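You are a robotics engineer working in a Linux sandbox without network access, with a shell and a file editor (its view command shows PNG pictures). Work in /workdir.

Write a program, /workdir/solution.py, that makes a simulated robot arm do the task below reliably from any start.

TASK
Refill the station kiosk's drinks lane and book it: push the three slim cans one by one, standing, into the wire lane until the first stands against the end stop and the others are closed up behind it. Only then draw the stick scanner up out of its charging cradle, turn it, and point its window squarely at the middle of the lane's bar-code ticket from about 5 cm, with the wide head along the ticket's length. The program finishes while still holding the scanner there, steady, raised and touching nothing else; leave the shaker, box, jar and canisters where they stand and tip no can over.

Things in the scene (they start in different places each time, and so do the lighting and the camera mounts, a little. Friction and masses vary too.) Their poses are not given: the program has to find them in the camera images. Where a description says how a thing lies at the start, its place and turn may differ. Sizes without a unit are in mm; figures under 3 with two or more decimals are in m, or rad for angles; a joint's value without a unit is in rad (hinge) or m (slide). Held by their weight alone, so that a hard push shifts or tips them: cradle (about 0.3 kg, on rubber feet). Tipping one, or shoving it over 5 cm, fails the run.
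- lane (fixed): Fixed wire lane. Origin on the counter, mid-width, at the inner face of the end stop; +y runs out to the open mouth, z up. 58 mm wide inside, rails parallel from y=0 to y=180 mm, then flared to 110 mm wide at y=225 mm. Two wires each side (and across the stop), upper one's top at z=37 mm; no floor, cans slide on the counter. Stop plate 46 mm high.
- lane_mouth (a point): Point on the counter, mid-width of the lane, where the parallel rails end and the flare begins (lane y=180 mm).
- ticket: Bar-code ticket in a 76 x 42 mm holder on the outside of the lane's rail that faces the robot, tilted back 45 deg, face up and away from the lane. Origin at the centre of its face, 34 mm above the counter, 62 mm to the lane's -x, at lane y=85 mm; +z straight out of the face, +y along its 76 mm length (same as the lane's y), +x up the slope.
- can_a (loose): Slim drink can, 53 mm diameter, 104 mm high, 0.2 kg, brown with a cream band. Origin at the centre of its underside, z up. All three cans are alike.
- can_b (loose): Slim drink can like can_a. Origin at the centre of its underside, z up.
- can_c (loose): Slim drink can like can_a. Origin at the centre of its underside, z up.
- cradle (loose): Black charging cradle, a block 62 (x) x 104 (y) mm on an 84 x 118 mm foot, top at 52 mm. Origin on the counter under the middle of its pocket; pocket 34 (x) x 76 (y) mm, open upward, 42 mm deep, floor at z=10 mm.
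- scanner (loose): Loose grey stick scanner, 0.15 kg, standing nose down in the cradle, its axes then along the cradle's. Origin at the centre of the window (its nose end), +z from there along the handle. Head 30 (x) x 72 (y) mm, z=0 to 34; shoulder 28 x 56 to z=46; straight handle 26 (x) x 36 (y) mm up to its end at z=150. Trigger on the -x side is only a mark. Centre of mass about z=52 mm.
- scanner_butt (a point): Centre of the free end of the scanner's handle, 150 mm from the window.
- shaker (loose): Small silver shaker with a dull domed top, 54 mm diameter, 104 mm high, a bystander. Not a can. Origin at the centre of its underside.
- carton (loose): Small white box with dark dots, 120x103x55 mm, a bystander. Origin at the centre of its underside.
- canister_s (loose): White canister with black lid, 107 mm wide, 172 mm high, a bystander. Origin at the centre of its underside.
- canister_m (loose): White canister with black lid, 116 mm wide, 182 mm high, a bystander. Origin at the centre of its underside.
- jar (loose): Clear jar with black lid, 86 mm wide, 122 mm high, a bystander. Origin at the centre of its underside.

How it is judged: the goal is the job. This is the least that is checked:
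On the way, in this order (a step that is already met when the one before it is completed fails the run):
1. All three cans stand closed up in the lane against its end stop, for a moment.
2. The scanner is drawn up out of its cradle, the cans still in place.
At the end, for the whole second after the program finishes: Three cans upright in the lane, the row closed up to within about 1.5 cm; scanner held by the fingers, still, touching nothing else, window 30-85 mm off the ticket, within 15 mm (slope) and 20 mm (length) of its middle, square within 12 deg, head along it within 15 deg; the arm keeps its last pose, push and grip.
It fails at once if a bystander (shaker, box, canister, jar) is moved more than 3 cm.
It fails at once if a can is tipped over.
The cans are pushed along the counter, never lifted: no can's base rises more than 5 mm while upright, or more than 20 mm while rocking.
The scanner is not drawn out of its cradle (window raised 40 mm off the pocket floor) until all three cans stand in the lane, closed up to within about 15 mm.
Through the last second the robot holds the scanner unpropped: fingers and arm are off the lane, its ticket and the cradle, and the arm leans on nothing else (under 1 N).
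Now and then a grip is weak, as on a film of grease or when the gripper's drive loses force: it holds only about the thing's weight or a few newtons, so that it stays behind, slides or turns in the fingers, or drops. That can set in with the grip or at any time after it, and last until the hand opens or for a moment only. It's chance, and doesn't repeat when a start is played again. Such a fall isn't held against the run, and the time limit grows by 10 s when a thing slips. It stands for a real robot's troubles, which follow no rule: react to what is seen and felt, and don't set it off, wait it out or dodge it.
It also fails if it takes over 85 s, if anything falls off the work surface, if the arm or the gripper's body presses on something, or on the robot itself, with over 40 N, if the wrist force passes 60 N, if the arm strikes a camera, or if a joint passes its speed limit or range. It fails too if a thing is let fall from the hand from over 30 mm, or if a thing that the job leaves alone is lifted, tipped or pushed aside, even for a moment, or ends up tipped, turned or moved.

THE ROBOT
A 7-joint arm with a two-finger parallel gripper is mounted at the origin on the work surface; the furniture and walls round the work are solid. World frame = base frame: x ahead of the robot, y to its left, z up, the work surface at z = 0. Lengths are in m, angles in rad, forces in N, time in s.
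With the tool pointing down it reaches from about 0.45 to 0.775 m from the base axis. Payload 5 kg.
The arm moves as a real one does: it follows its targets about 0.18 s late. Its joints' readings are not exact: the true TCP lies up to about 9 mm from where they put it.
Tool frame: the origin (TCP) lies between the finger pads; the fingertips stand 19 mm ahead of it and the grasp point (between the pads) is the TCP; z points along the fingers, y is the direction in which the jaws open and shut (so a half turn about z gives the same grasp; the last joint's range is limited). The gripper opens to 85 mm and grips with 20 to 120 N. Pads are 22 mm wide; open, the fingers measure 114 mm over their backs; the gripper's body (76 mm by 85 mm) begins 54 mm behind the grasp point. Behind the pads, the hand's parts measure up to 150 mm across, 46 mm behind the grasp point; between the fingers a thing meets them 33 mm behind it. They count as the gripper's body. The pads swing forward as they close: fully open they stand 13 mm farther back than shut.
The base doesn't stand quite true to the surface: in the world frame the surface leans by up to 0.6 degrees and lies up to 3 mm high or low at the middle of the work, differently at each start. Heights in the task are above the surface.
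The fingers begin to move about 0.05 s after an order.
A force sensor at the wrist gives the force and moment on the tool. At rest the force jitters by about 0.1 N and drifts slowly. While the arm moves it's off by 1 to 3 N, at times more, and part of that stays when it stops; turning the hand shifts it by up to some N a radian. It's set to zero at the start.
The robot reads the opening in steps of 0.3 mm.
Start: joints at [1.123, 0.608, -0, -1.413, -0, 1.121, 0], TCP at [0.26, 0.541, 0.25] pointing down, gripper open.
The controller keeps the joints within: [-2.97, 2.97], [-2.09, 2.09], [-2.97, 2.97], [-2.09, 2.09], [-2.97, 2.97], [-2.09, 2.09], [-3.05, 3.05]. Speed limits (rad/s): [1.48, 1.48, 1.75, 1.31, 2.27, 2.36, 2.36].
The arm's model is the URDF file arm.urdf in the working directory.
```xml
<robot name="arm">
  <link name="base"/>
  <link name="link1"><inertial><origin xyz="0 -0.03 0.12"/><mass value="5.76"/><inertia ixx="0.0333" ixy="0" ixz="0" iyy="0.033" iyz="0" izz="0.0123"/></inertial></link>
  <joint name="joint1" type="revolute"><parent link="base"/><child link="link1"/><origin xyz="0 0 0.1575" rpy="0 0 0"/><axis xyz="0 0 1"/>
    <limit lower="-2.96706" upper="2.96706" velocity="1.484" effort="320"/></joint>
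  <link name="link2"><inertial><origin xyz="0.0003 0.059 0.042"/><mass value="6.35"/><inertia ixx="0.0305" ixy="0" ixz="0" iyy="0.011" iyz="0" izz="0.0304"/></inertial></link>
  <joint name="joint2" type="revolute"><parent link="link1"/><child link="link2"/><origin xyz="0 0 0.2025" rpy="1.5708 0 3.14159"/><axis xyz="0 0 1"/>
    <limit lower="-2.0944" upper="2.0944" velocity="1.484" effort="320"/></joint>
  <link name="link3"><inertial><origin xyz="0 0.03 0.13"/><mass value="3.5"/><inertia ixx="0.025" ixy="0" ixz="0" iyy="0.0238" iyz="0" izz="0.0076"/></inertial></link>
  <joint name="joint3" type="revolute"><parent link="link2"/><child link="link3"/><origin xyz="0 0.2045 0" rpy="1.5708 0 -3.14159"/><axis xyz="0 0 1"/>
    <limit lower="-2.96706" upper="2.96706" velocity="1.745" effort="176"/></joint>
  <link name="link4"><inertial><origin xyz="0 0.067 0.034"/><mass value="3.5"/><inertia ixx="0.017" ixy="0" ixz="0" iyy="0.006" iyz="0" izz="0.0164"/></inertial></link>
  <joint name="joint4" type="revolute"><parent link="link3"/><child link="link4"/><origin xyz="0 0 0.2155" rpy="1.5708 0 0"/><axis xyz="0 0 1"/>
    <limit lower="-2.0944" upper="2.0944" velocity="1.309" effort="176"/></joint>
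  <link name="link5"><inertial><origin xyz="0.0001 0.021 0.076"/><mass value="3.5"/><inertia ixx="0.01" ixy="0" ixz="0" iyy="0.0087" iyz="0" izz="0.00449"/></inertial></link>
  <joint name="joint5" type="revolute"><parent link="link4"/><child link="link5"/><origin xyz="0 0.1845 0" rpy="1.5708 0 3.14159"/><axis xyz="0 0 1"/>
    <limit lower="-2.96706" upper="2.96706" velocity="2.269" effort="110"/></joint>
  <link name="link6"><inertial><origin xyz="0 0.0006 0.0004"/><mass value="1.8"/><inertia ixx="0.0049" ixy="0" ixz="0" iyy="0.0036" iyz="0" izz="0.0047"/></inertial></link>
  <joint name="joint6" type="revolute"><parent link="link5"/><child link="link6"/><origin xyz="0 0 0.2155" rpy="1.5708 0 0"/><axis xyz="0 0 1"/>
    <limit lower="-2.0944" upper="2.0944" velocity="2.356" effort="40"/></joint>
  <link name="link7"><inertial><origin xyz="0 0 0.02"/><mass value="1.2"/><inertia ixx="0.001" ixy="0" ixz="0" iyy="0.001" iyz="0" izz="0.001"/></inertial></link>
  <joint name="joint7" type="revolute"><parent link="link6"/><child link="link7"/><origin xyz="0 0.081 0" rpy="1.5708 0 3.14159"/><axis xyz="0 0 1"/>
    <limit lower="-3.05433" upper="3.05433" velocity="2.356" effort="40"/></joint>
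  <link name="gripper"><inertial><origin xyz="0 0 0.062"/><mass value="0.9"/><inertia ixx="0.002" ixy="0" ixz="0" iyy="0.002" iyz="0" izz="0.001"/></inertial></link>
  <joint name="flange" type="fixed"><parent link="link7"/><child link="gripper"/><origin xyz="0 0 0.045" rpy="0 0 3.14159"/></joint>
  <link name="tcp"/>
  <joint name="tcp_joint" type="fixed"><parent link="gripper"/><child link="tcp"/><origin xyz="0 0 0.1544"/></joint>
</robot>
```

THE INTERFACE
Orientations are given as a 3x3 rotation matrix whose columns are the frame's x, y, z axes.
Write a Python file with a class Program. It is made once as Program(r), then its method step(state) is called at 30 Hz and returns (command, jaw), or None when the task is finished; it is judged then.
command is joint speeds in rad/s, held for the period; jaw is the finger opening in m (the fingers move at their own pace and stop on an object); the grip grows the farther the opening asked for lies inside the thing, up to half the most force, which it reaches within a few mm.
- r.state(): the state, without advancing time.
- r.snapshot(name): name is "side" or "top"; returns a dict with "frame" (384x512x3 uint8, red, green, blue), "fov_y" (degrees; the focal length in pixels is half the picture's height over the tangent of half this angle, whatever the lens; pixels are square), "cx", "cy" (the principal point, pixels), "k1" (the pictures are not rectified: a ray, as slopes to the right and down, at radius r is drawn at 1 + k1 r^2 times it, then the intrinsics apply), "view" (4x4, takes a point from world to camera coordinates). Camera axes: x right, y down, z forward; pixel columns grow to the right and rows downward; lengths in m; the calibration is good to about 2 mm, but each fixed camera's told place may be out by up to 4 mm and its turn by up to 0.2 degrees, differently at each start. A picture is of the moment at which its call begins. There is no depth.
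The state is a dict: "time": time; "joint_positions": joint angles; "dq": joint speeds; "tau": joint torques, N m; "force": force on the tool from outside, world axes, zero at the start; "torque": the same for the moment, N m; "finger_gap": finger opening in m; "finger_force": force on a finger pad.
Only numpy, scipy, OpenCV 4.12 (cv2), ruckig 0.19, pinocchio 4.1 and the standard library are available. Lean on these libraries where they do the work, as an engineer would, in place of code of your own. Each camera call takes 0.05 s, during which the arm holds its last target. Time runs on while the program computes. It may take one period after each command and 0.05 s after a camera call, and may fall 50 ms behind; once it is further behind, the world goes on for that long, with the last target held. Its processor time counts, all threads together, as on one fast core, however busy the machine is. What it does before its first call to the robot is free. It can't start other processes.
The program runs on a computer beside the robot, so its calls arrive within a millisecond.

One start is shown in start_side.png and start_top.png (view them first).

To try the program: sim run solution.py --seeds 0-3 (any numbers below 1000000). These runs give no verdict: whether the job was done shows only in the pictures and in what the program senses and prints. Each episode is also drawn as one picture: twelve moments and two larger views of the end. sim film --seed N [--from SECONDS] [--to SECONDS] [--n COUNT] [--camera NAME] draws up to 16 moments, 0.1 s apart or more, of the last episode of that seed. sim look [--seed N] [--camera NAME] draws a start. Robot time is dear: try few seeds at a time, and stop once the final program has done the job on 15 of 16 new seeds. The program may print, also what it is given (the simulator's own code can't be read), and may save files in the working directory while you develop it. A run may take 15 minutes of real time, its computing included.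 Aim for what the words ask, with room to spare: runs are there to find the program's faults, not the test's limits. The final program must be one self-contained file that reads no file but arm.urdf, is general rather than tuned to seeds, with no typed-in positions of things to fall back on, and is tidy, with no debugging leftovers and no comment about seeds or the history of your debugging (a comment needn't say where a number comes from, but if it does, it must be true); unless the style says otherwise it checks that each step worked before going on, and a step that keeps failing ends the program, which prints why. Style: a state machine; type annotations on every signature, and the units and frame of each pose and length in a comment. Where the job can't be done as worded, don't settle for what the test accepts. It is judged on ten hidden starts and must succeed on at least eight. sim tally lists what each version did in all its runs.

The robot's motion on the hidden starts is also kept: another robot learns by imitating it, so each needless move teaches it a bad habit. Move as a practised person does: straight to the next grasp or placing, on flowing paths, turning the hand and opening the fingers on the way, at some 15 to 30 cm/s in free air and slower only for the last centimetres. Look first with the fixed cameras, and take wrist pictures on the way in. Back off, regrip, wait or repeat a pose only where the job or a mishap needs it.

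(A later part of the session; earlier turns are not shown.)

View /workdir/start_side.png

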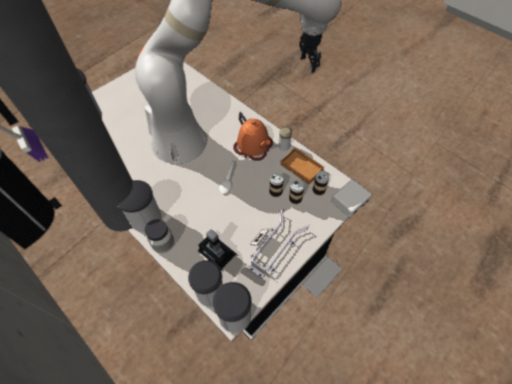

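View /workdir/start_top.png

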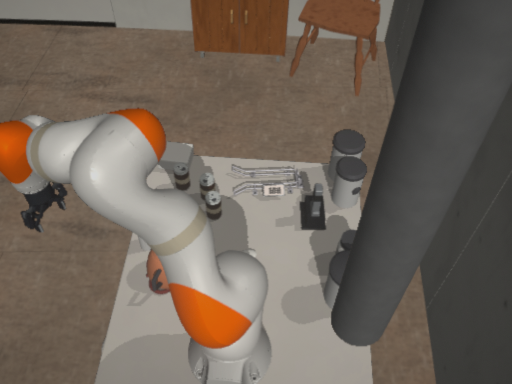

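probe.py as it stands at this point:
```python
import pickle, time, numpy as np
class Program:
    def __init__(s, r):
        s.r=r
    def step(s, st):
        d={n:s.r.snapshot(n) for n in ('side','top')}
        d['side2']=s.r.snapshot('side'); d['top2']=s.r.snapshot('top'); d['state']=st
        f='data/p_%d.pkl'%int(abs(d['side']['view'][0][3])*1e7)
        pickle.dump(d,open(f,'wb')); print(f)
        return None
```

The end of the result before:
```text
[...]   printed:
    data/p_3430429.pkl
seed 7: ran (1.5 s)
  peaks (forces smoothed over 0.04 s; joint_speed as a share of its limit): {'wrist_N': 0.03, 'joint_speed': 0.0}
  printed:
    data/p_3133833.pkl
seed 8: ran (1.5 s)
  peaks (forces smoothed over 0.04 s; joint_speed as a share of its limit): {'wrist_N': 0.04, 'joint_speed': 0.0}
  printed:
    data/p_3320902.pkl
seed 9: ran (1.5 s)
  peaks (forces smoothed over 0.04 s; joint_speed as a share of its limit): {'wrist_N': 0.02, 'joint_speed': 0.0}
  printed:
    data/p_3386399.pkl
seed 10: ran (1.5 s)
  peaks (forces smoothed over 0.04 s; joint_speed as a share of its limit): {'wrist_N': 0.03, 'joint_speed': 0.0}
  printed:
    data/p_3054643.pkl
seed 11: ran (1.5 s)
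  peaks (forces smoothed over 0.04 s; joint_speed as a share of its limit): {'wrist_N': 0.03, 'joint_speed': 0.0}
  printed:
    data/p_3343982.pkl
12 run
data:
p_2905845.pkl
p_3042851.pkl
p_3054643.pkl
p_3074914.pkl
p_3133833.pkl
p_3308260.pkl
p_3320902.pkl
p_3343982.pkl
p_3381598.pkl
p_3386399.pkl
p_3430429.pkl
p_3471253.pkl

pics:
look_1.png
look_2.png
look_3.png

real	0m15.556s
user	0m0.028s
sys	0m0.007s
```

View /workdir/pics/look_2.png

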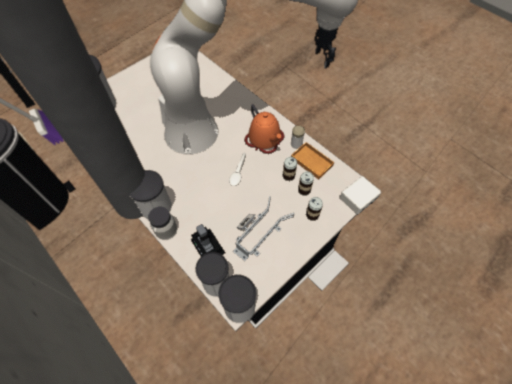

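```bash
cd /workdir; i=0; for n in 3074914 2905845 3471253 3381598 3042851 3308260 3430429 3133833 3320902 3386399 3054643 3343982; do mv data/p_$n.pkl data/s$i.pkl; i=$((i+1)); done
cat > util.py <<'E'
import pickle, numpy as np, cv2
np.set_printoptions(precision=4,suppress=True,linewidth=160)
def load(i): return pickle.load(open(f'data/s{i}.pkl','rb'))
def proj(s,P):
    V=np.array(s['view']);c=P@V[:3,:3].T+V[:3,3];u=c[...,:2]/c[...,2:]
    f=192/np.tan(np.radians(s['fov_y'])/2)
    return u*(1+s['k1']*(u**2).sum(-1,keepdims=True))*f+[s['cx'],s['cy']]
def rect(s,z,x=(0.3,0.85),y=(-0.4,0.45),res=0.001):
    X,Y=np.meshgrid(np.arange(x[1],x[0],-res),np.arange(y[1],y[0],-res),indexing='ij')
    uv=proj(s,np.stack([X,Y,X*0+z],-1)).astype(np.float32)
    return cv2.remap(s['frame'],uv[...,0],uv[...,1],cv2.INTER_CUBIC)[...,::-1]
E
python -c "
from util import *
for i in range(3):
    d=load(i)
    for n in ('side','top'):
        s=d[n];print({k:v for k,v in s.items() if k not in('frame','view')},np.linalg.inv(s['view'])[:3,3],np.array(s['view'])[2,:3], (s['frame'].astype(float)-d[n+'2']['frame']).std())
print(d['state'])
for n,(a,b,c,e) in dict(side=(110,330,170,390),top=(110,260,140,390)).items():
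    ims=[cv2.resize(load(i)[n]['frame'][a:b,c:e,::-1],None,fx=2.3,fy=2.3,interpolation=cv2.INTER_CUBIC) for i in range(12)]
    k=4 if n=='side' else 3
    cv2.imwrite(f'/tmp/{n}.png',np.vstack([np.hstack(ims[j:j+k]) for j in range(0,12,k)]))
"
```

View /tmp/side.png

View /tmp/top.png

```text
{'fov_y': 56.031106301294834, 'cx': 255.5107751568599, 'cy': 190.461989692181, 'k1': 0.020086011613221186} [ 0.957  -0.5179  1.2309] [-0.3752  0.371  -0.8495] 1.0572978804081572
{'fov_y': 41.04956791675176, 'cx': 254.012249337339, 'cy': 196.44078898435342, 'k1': -0.0760513412061253} [-0.5406 -0.0658  1.4125] [ 0.6223  0.0352 -0.782 ] 0.7342005360500051
{'fov_y': 56.031106301294834, 'cx': 255.5107751568599, 'cy': 190.461989692181, 'k1': 0.020086011613221186} [ 0.9847 -0.5051  1.25  ] [-0.3846  0.3468 -0.8555] 1.052436974776341
{'fov_y': 41.04956791675176, 'cx': 254.012249337339, 'cy': 196.44078898435342, 'k1': -0.0760513412061253} [-0.5269 -0.0686  1.4153] [ 0.6028  0.0268 -0.7974] 0.7558335311615835
{'fov_y': 56.031106301294834, 'cx': 255.5107751568599, 'cy': 190.461989692181, 'k1': 0.020086011613221186} [ 0.9766 -0.5207  1.2456] [-0.3688  0.3864 -0.8454] 1.0228789773525193
{'fov_y': 41.04956791675176, 'cx': 254.012249337339, 'cy': 196.44078898435342, 'k1': -0.0760513412061253} [-0.5566 -0.0859  1.4308] [ 0.6157  0.04   -0.787 ] 0.7295974849484816
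{'time': 0.0, 'joint_positions': array([ 1.123 ,  0.6078,  0.    , -1.4132, -0.    ,  1.1206,  0.    ]), 'dq': array([ 0.0022,  0.0011,  0.0024, -0.0032,  0.0016,  0.0017,  0.0005]), 'tau': array([ -0.13  , -58.3814,  -0.5181,  23.6413,  -0.6351,   0.0632,  -0.0066]), 'force': array([0., 0., 0.]), 'torque': array([ 0.0015,  0.0079, -0.0043]), 'finger_force': 0.0, 'finger_gap': 0.08539999999999999}
```

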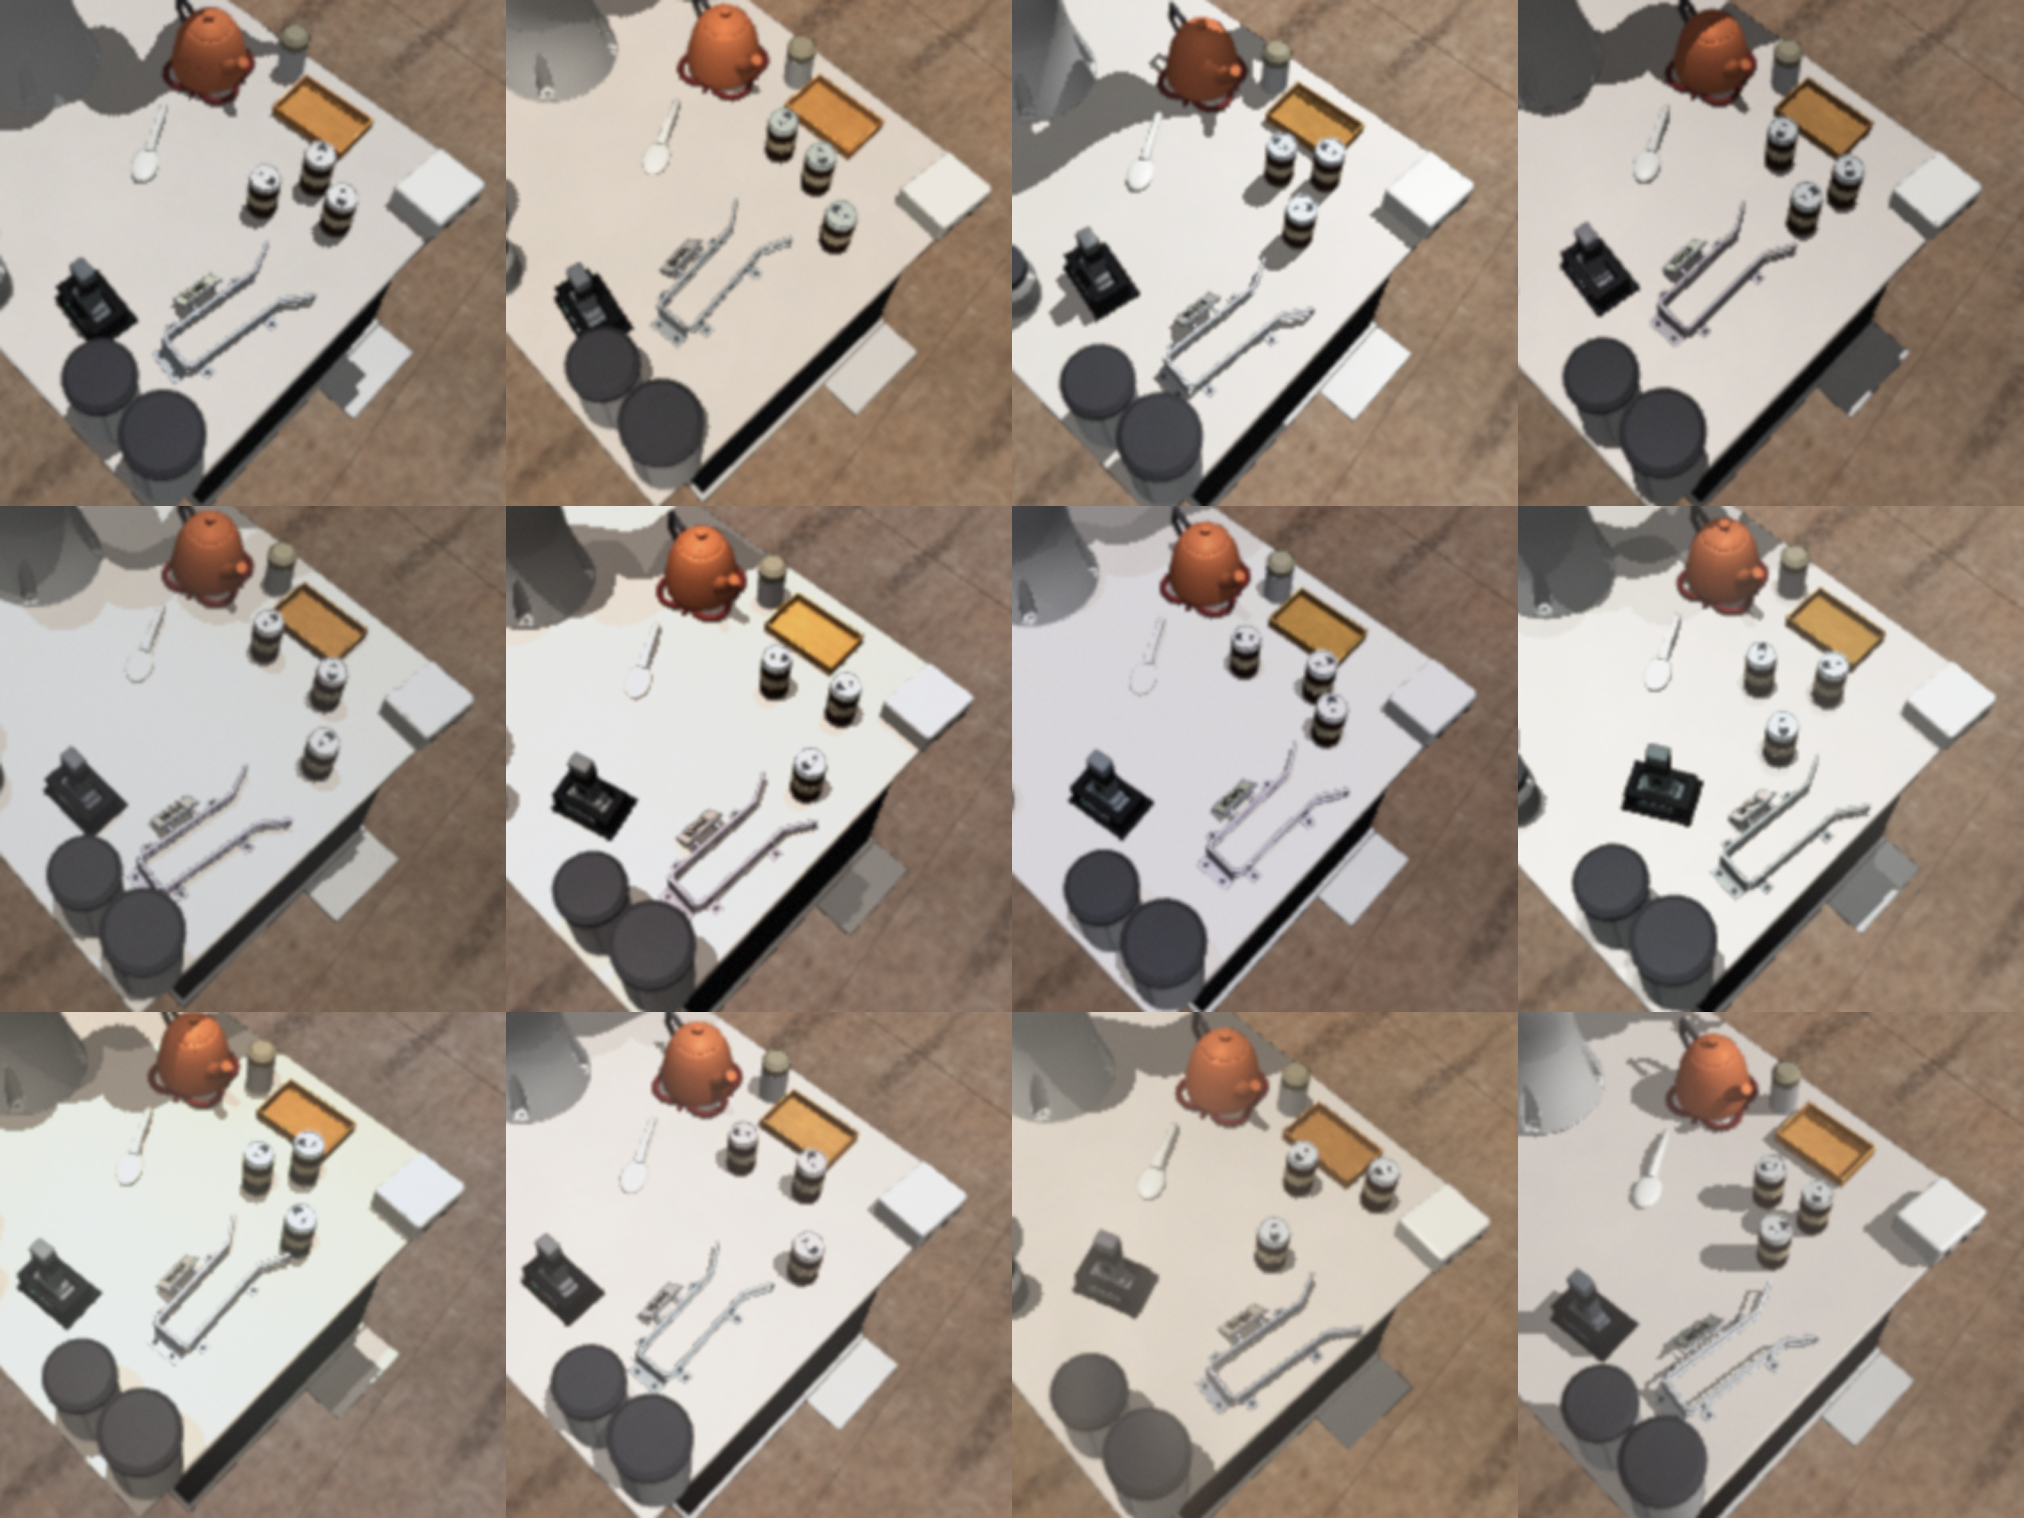

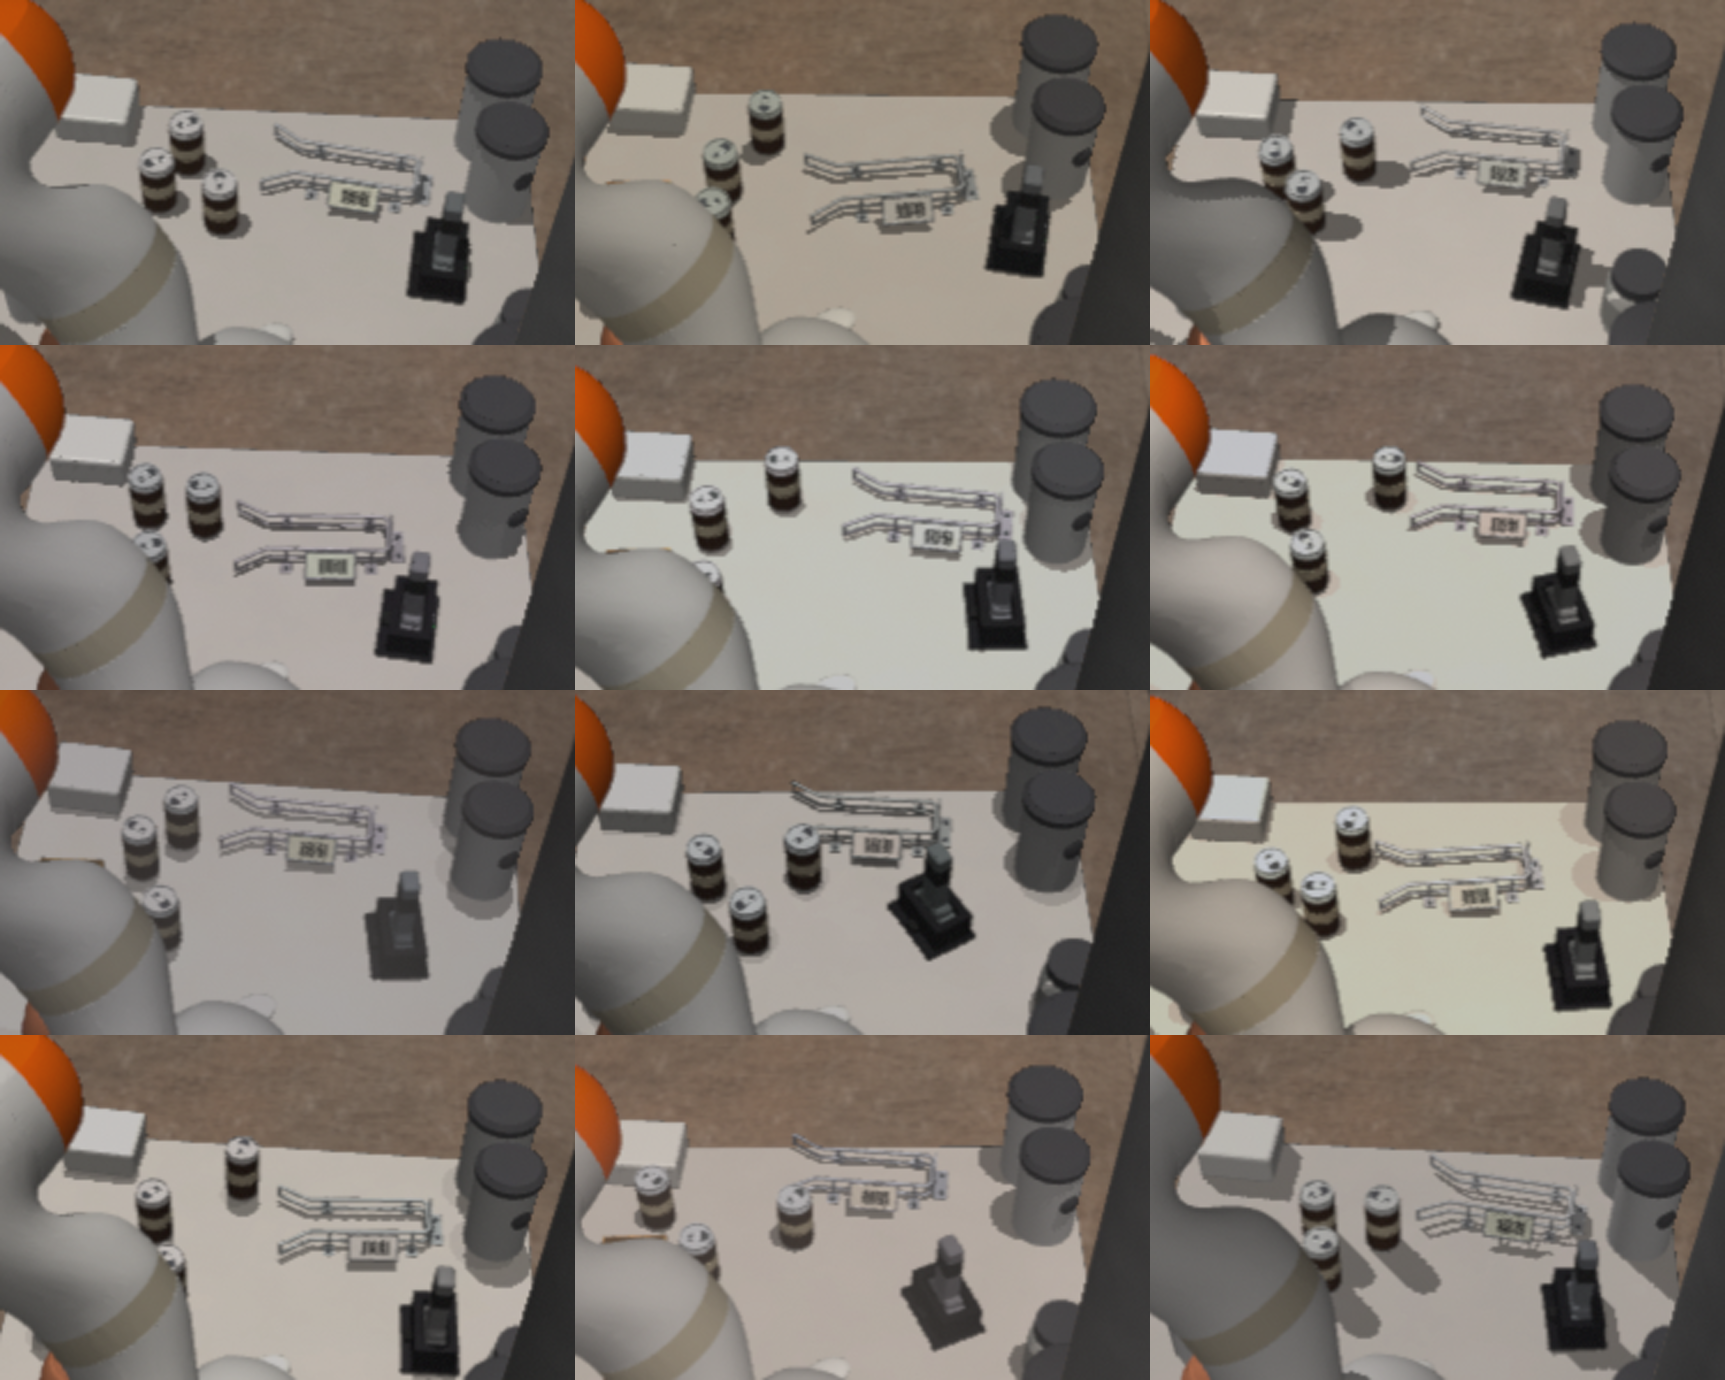

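```bash
cd /workdir; python -c "
from util import *
rows=[]
for i in (0,7,11):
    d=load(i); rows.append(np.hstack([rect(d[n],0.035,x=(0.38,0.78),y=(-0.27,0.38),res=0.0007) for n in ('side','top')]))
cv2.imwrite('/tmp/a.png',np.vstack(rows))
d=load(5)
z=lambda im:cv2.resize(im[...,::-1],None,fx=9,fy=9,interpolation=cv2.INTER_CUBIC)
s=d['side']['frame'];t=d['top']['frame']
cv2.imwrite('/tmp/b.png',np.vstack([np.hstack([z(s[165:245,270:340]),z(s[200:280,175:245]),z(s[10:90,290:360])]),np.hstack([z(t[145:225,185:255]),z(t[180:260,285:355]),z(t[160:240,5:75])])]))
"
```

View /tmp/a.png

View /tmp/b.png

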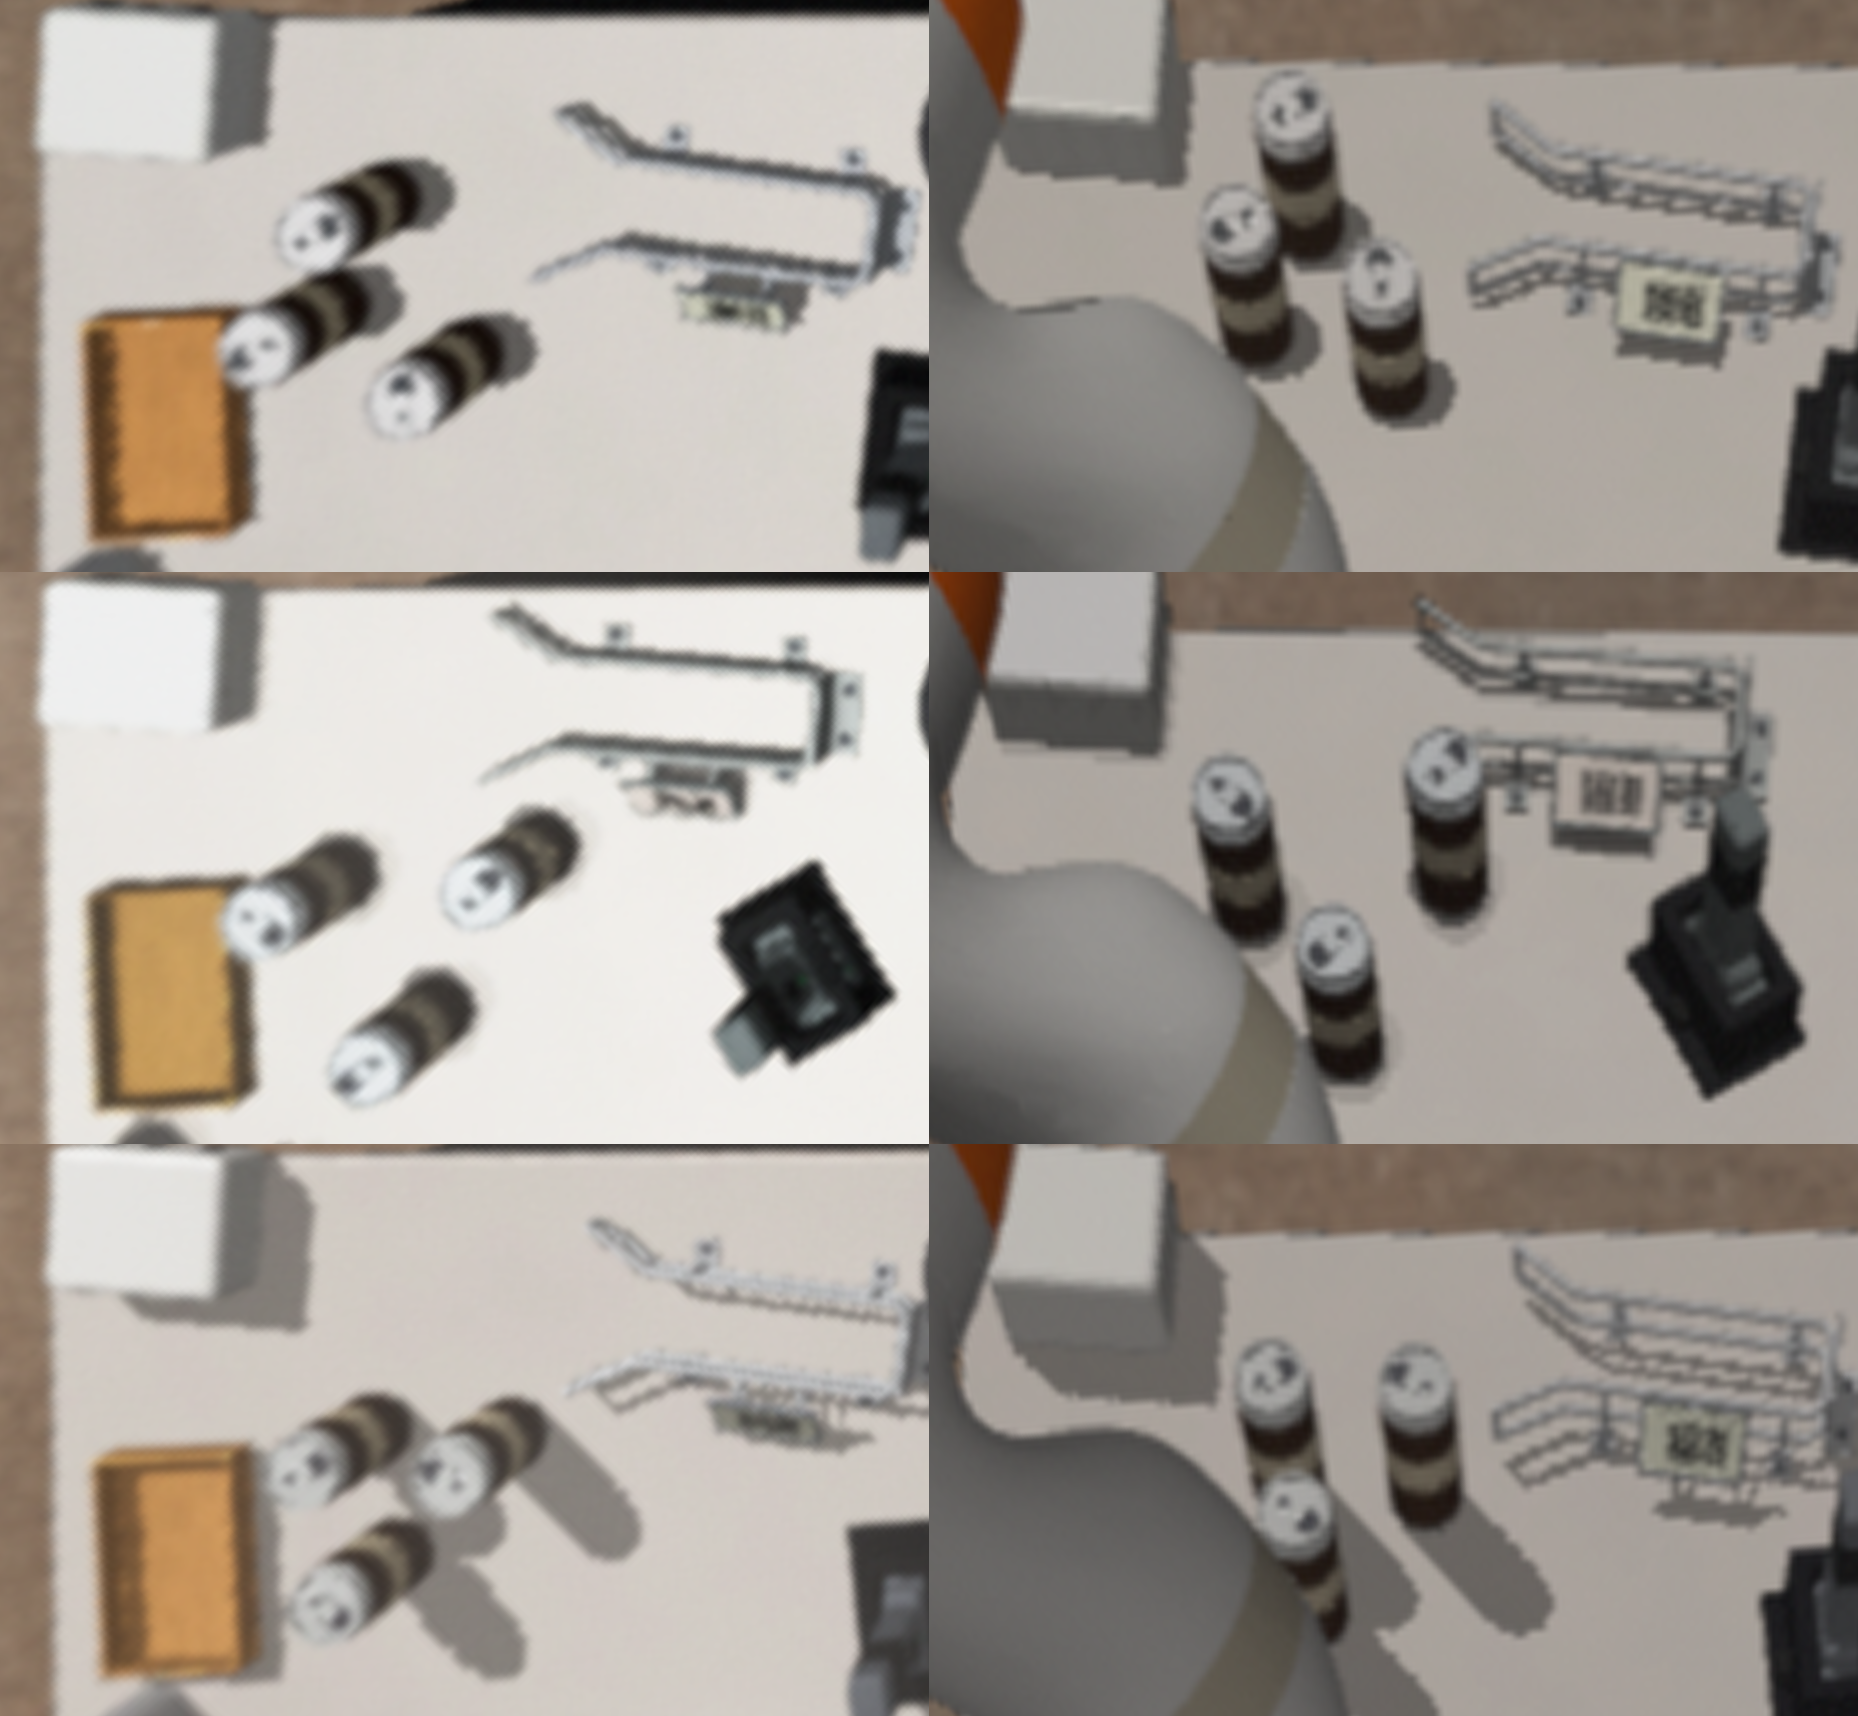

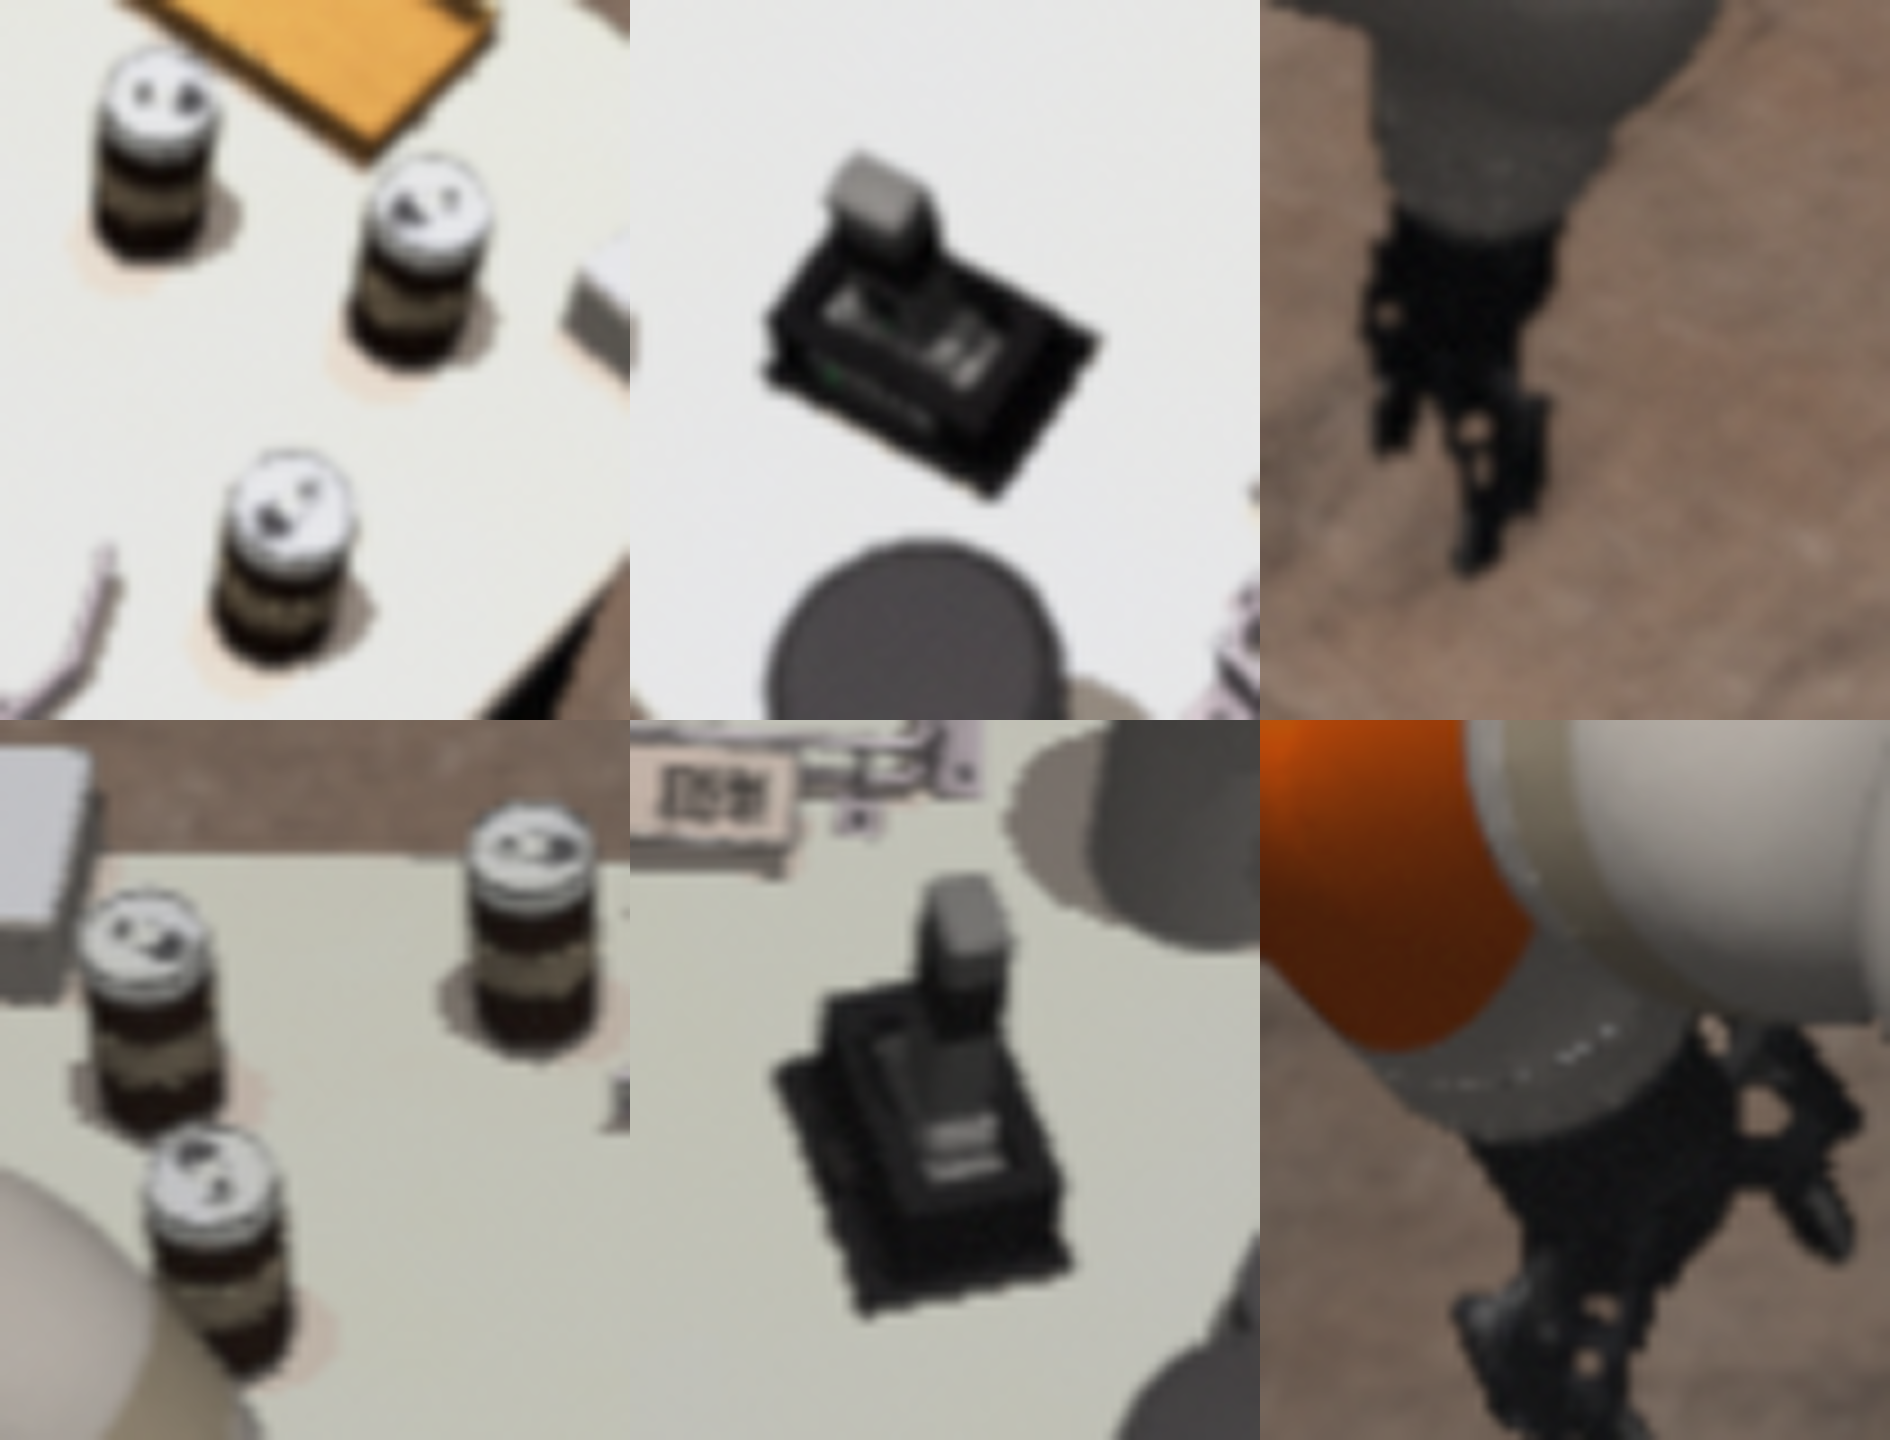

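```bash
cd /workdir; sim run probe.py --seeds 12-39 | awk '/^seed/{s=$2;sub(":","",s)} /data\/p_/{print "mv "$1" data/s"s".pkl"}' | sh; ls data | wc -l
cat > exp1.py <<'E'
from util import *
from scipy.ndimage import map_coordinates as mc
from scipy.optimize import minimize
def gray(s): return s['frame'].astype(np.float32).mean(2)
def samp(im,uv,o=1): return mc(im,[uv[...,1],uv[...,0]],order=o,mode='nearest')
def place(P,p):
    c,s=np.cos(p[2]),np.sin(p[2]);return P@np.array([[c,s,0],[-s,c,0],[0,0,1]])+[p[0],p[1],0]
ys=np.arange(0,.226,.005);xs=np.interp(ys,[.18,.225],[.031,.057])
W=np.vstack([np.c_[sg*xs,ys,ys*0+z] for sg in(1,-1) for z in (.034,.015)])
W=W[~((W[:,0]<0)&(abs(W[:,1]-.085)<.04)&(W[:,2]<.02))]
out=[];acc=0;acc2=0;prof=[]
for i in range(40):
    d=load(i);s=d['top'];g=gray(s)
    bh=1-g/cv2.morphologyEx(g,cv2.MORPH_CLOSE,np.ones((3,3)))
    X,Y=np.meshgrid(np.arange(.45,.7,.001),np.arange(-.15,.1,.001),indexing='ij');C=np.stack([X,Y,X*0+.034],-1)
    gb=cv2.GaussianBlur(g,(0,0),.7)
    f=lambda a,b:samp(gb,proj(s,C+[a*.707,b,a*.707]))
    inn=np.mean([f(a,b) for a in(-.007,0,.007) for b in(-.016,-.008,0,.008,.016)],0)
    o=[np.mean([f(a,b) for b in(-.02,0,.02)],0) for a in(-.016,.016)]+[np.mean([f(a,b) for a in(-.01,0,.01)],0) for b in(-.028,.028)]
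    sc=np.min(o,0)+np.mean(o,0)-2*inn;k=np.unravel_index(sc.argmax(),sc.shape);t=C[k]
    def pose(a): return np.r_[(t-place(np.array([-.062,.085,0]),[0,0,a]))[:2],a]
    A=np.radians(np.arange(-25,25,.25));v=[samp(bh,proj(s,place(W,pose(a)))).mean() for a in A]
    p=pose(A[np.argmax(v)]);out.append(p);print(i,p[:2],np.degrees(p[2]).round(1),sc.max().round(),max(v).round(3))
    X,Y=np.meshgrid(np.arange(.12,-.12,-.0004),np.arange(.27,-.05,-.0004),indexing='ij')
    G=place(np.stack([X,Y,X*0+.003],-1),p)
    a=samp(g,proj(s,G));acc=acc+a/np.median(a)
    b=samp(gray(d['side']),proj(d['side'],G));acc2=acc2+b/np.median(b)
np.save('/tmp/lanes.npy',out)
im=cv2.cvtColor(np.clip((np.hstack([acc,acc2])/40-.45)*400,0,255).astype(np.uint8),cv2.COLOR_GRAY2BGR)
cv2.imwrite('/tmp/a.png',im)
E
python exp1.py
```

View /tmp/a.png

```text
40
0 [ 0.5556 -0.0347] -6.8 105.0 0.045
1 [0.7036 0.0211] 16.5 107.0 0.022
2 [0.6763 0.0109] 21.0 104.0 0.029
3 [0.641  0.0024] 11.8 129.0 0.041
4 [ 0.7228 -0.0109] 18.5 135.0 0.029
5 [ 0.6744 -0.0834] -17.0 122.0 0.03
6 [ 0.6703 -0.1785] -0.5 66.0 0.097
7 [ 0.6489 -0.0312] 24.8 112.0 0.041
8 [0.6916 0.0042] 19.2 119.0 0.036
9 [ 0.6613 -0.0654] -22.8 125.0 0.036
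10 [ 0.6112 -0.0563] 5.0 94.0 0.024
11 [ 0.55   -0.0757] -23.5 114.0 0.045
12 [ 0.5692 -0.0216] -14.3 119.0 0.047
13 [ 0.6719 -0.0072] 24.8 91.0 0.018
14 [0.723  0.0109] 14.3 127.0 0.036
15 [ 0.6268 -0.168 ] -6.0 86.0 0.106
16 [ 0.6713 -0.0142] -25.0 124.0 0.028
17 [ 0.5571 -0.0309] -21.8 76.0 0.032
18 [ 0.6543 -0.0042] -25.0 84.0 0.032
19 [0.6889 0.0078] 24.8 89.0 0.027
20 [ 0.637  -0.0837] -21.2 98.0 0.049
21 [ 0.7039 -0.0287] 5.5 72.0 0.02
22 [ 0.6411 -0.0509] -21.8 119.0 0.036
23 [ 0.6733 -0.0502] -25.0 99.0 0.022
24 [ 0.5241 -0.0334] -12.5 105.0 0.033
25 [ 0.5296 -0.045 ] -22.0 78.0 0.025
26 [ 0.6769 -0.0607] -9.0 99.0 0.025
27 [ 0.6113 -0.0862] -25.0 104.0 0.037
28 [ 0.6273 -0.0142] -25.0 116.0 0.03
29 [ 0.5563 -0.0932] -25.0 123.0 0.037
30 [ 0.6037 -0.2293] 3.2 86.0 0.101
31 [0.7759 0.0328] 24.8 116.0 0.024
32 [ 0.599  -0.0647] -23.5 117.0 0.042
33 [ 0.6382 -0.0231] -24.5 120.0 0.039
34 [ 0.6584 -0.2278] 3.7 71.0 0.13
35 [ 0.522  -0.0197] -21.2 73.0 0.027
36 [ 0.6065 -0.0367] -19.2 86.0 0.025
37 [ 0.6984 -0.021 ] 24.2 107.0 0.032
38 [0.7083 0.0347] 16.2 73.0 0.021
39 [ 0.6467 -0.0352] -20.2 126.0 0.039
```

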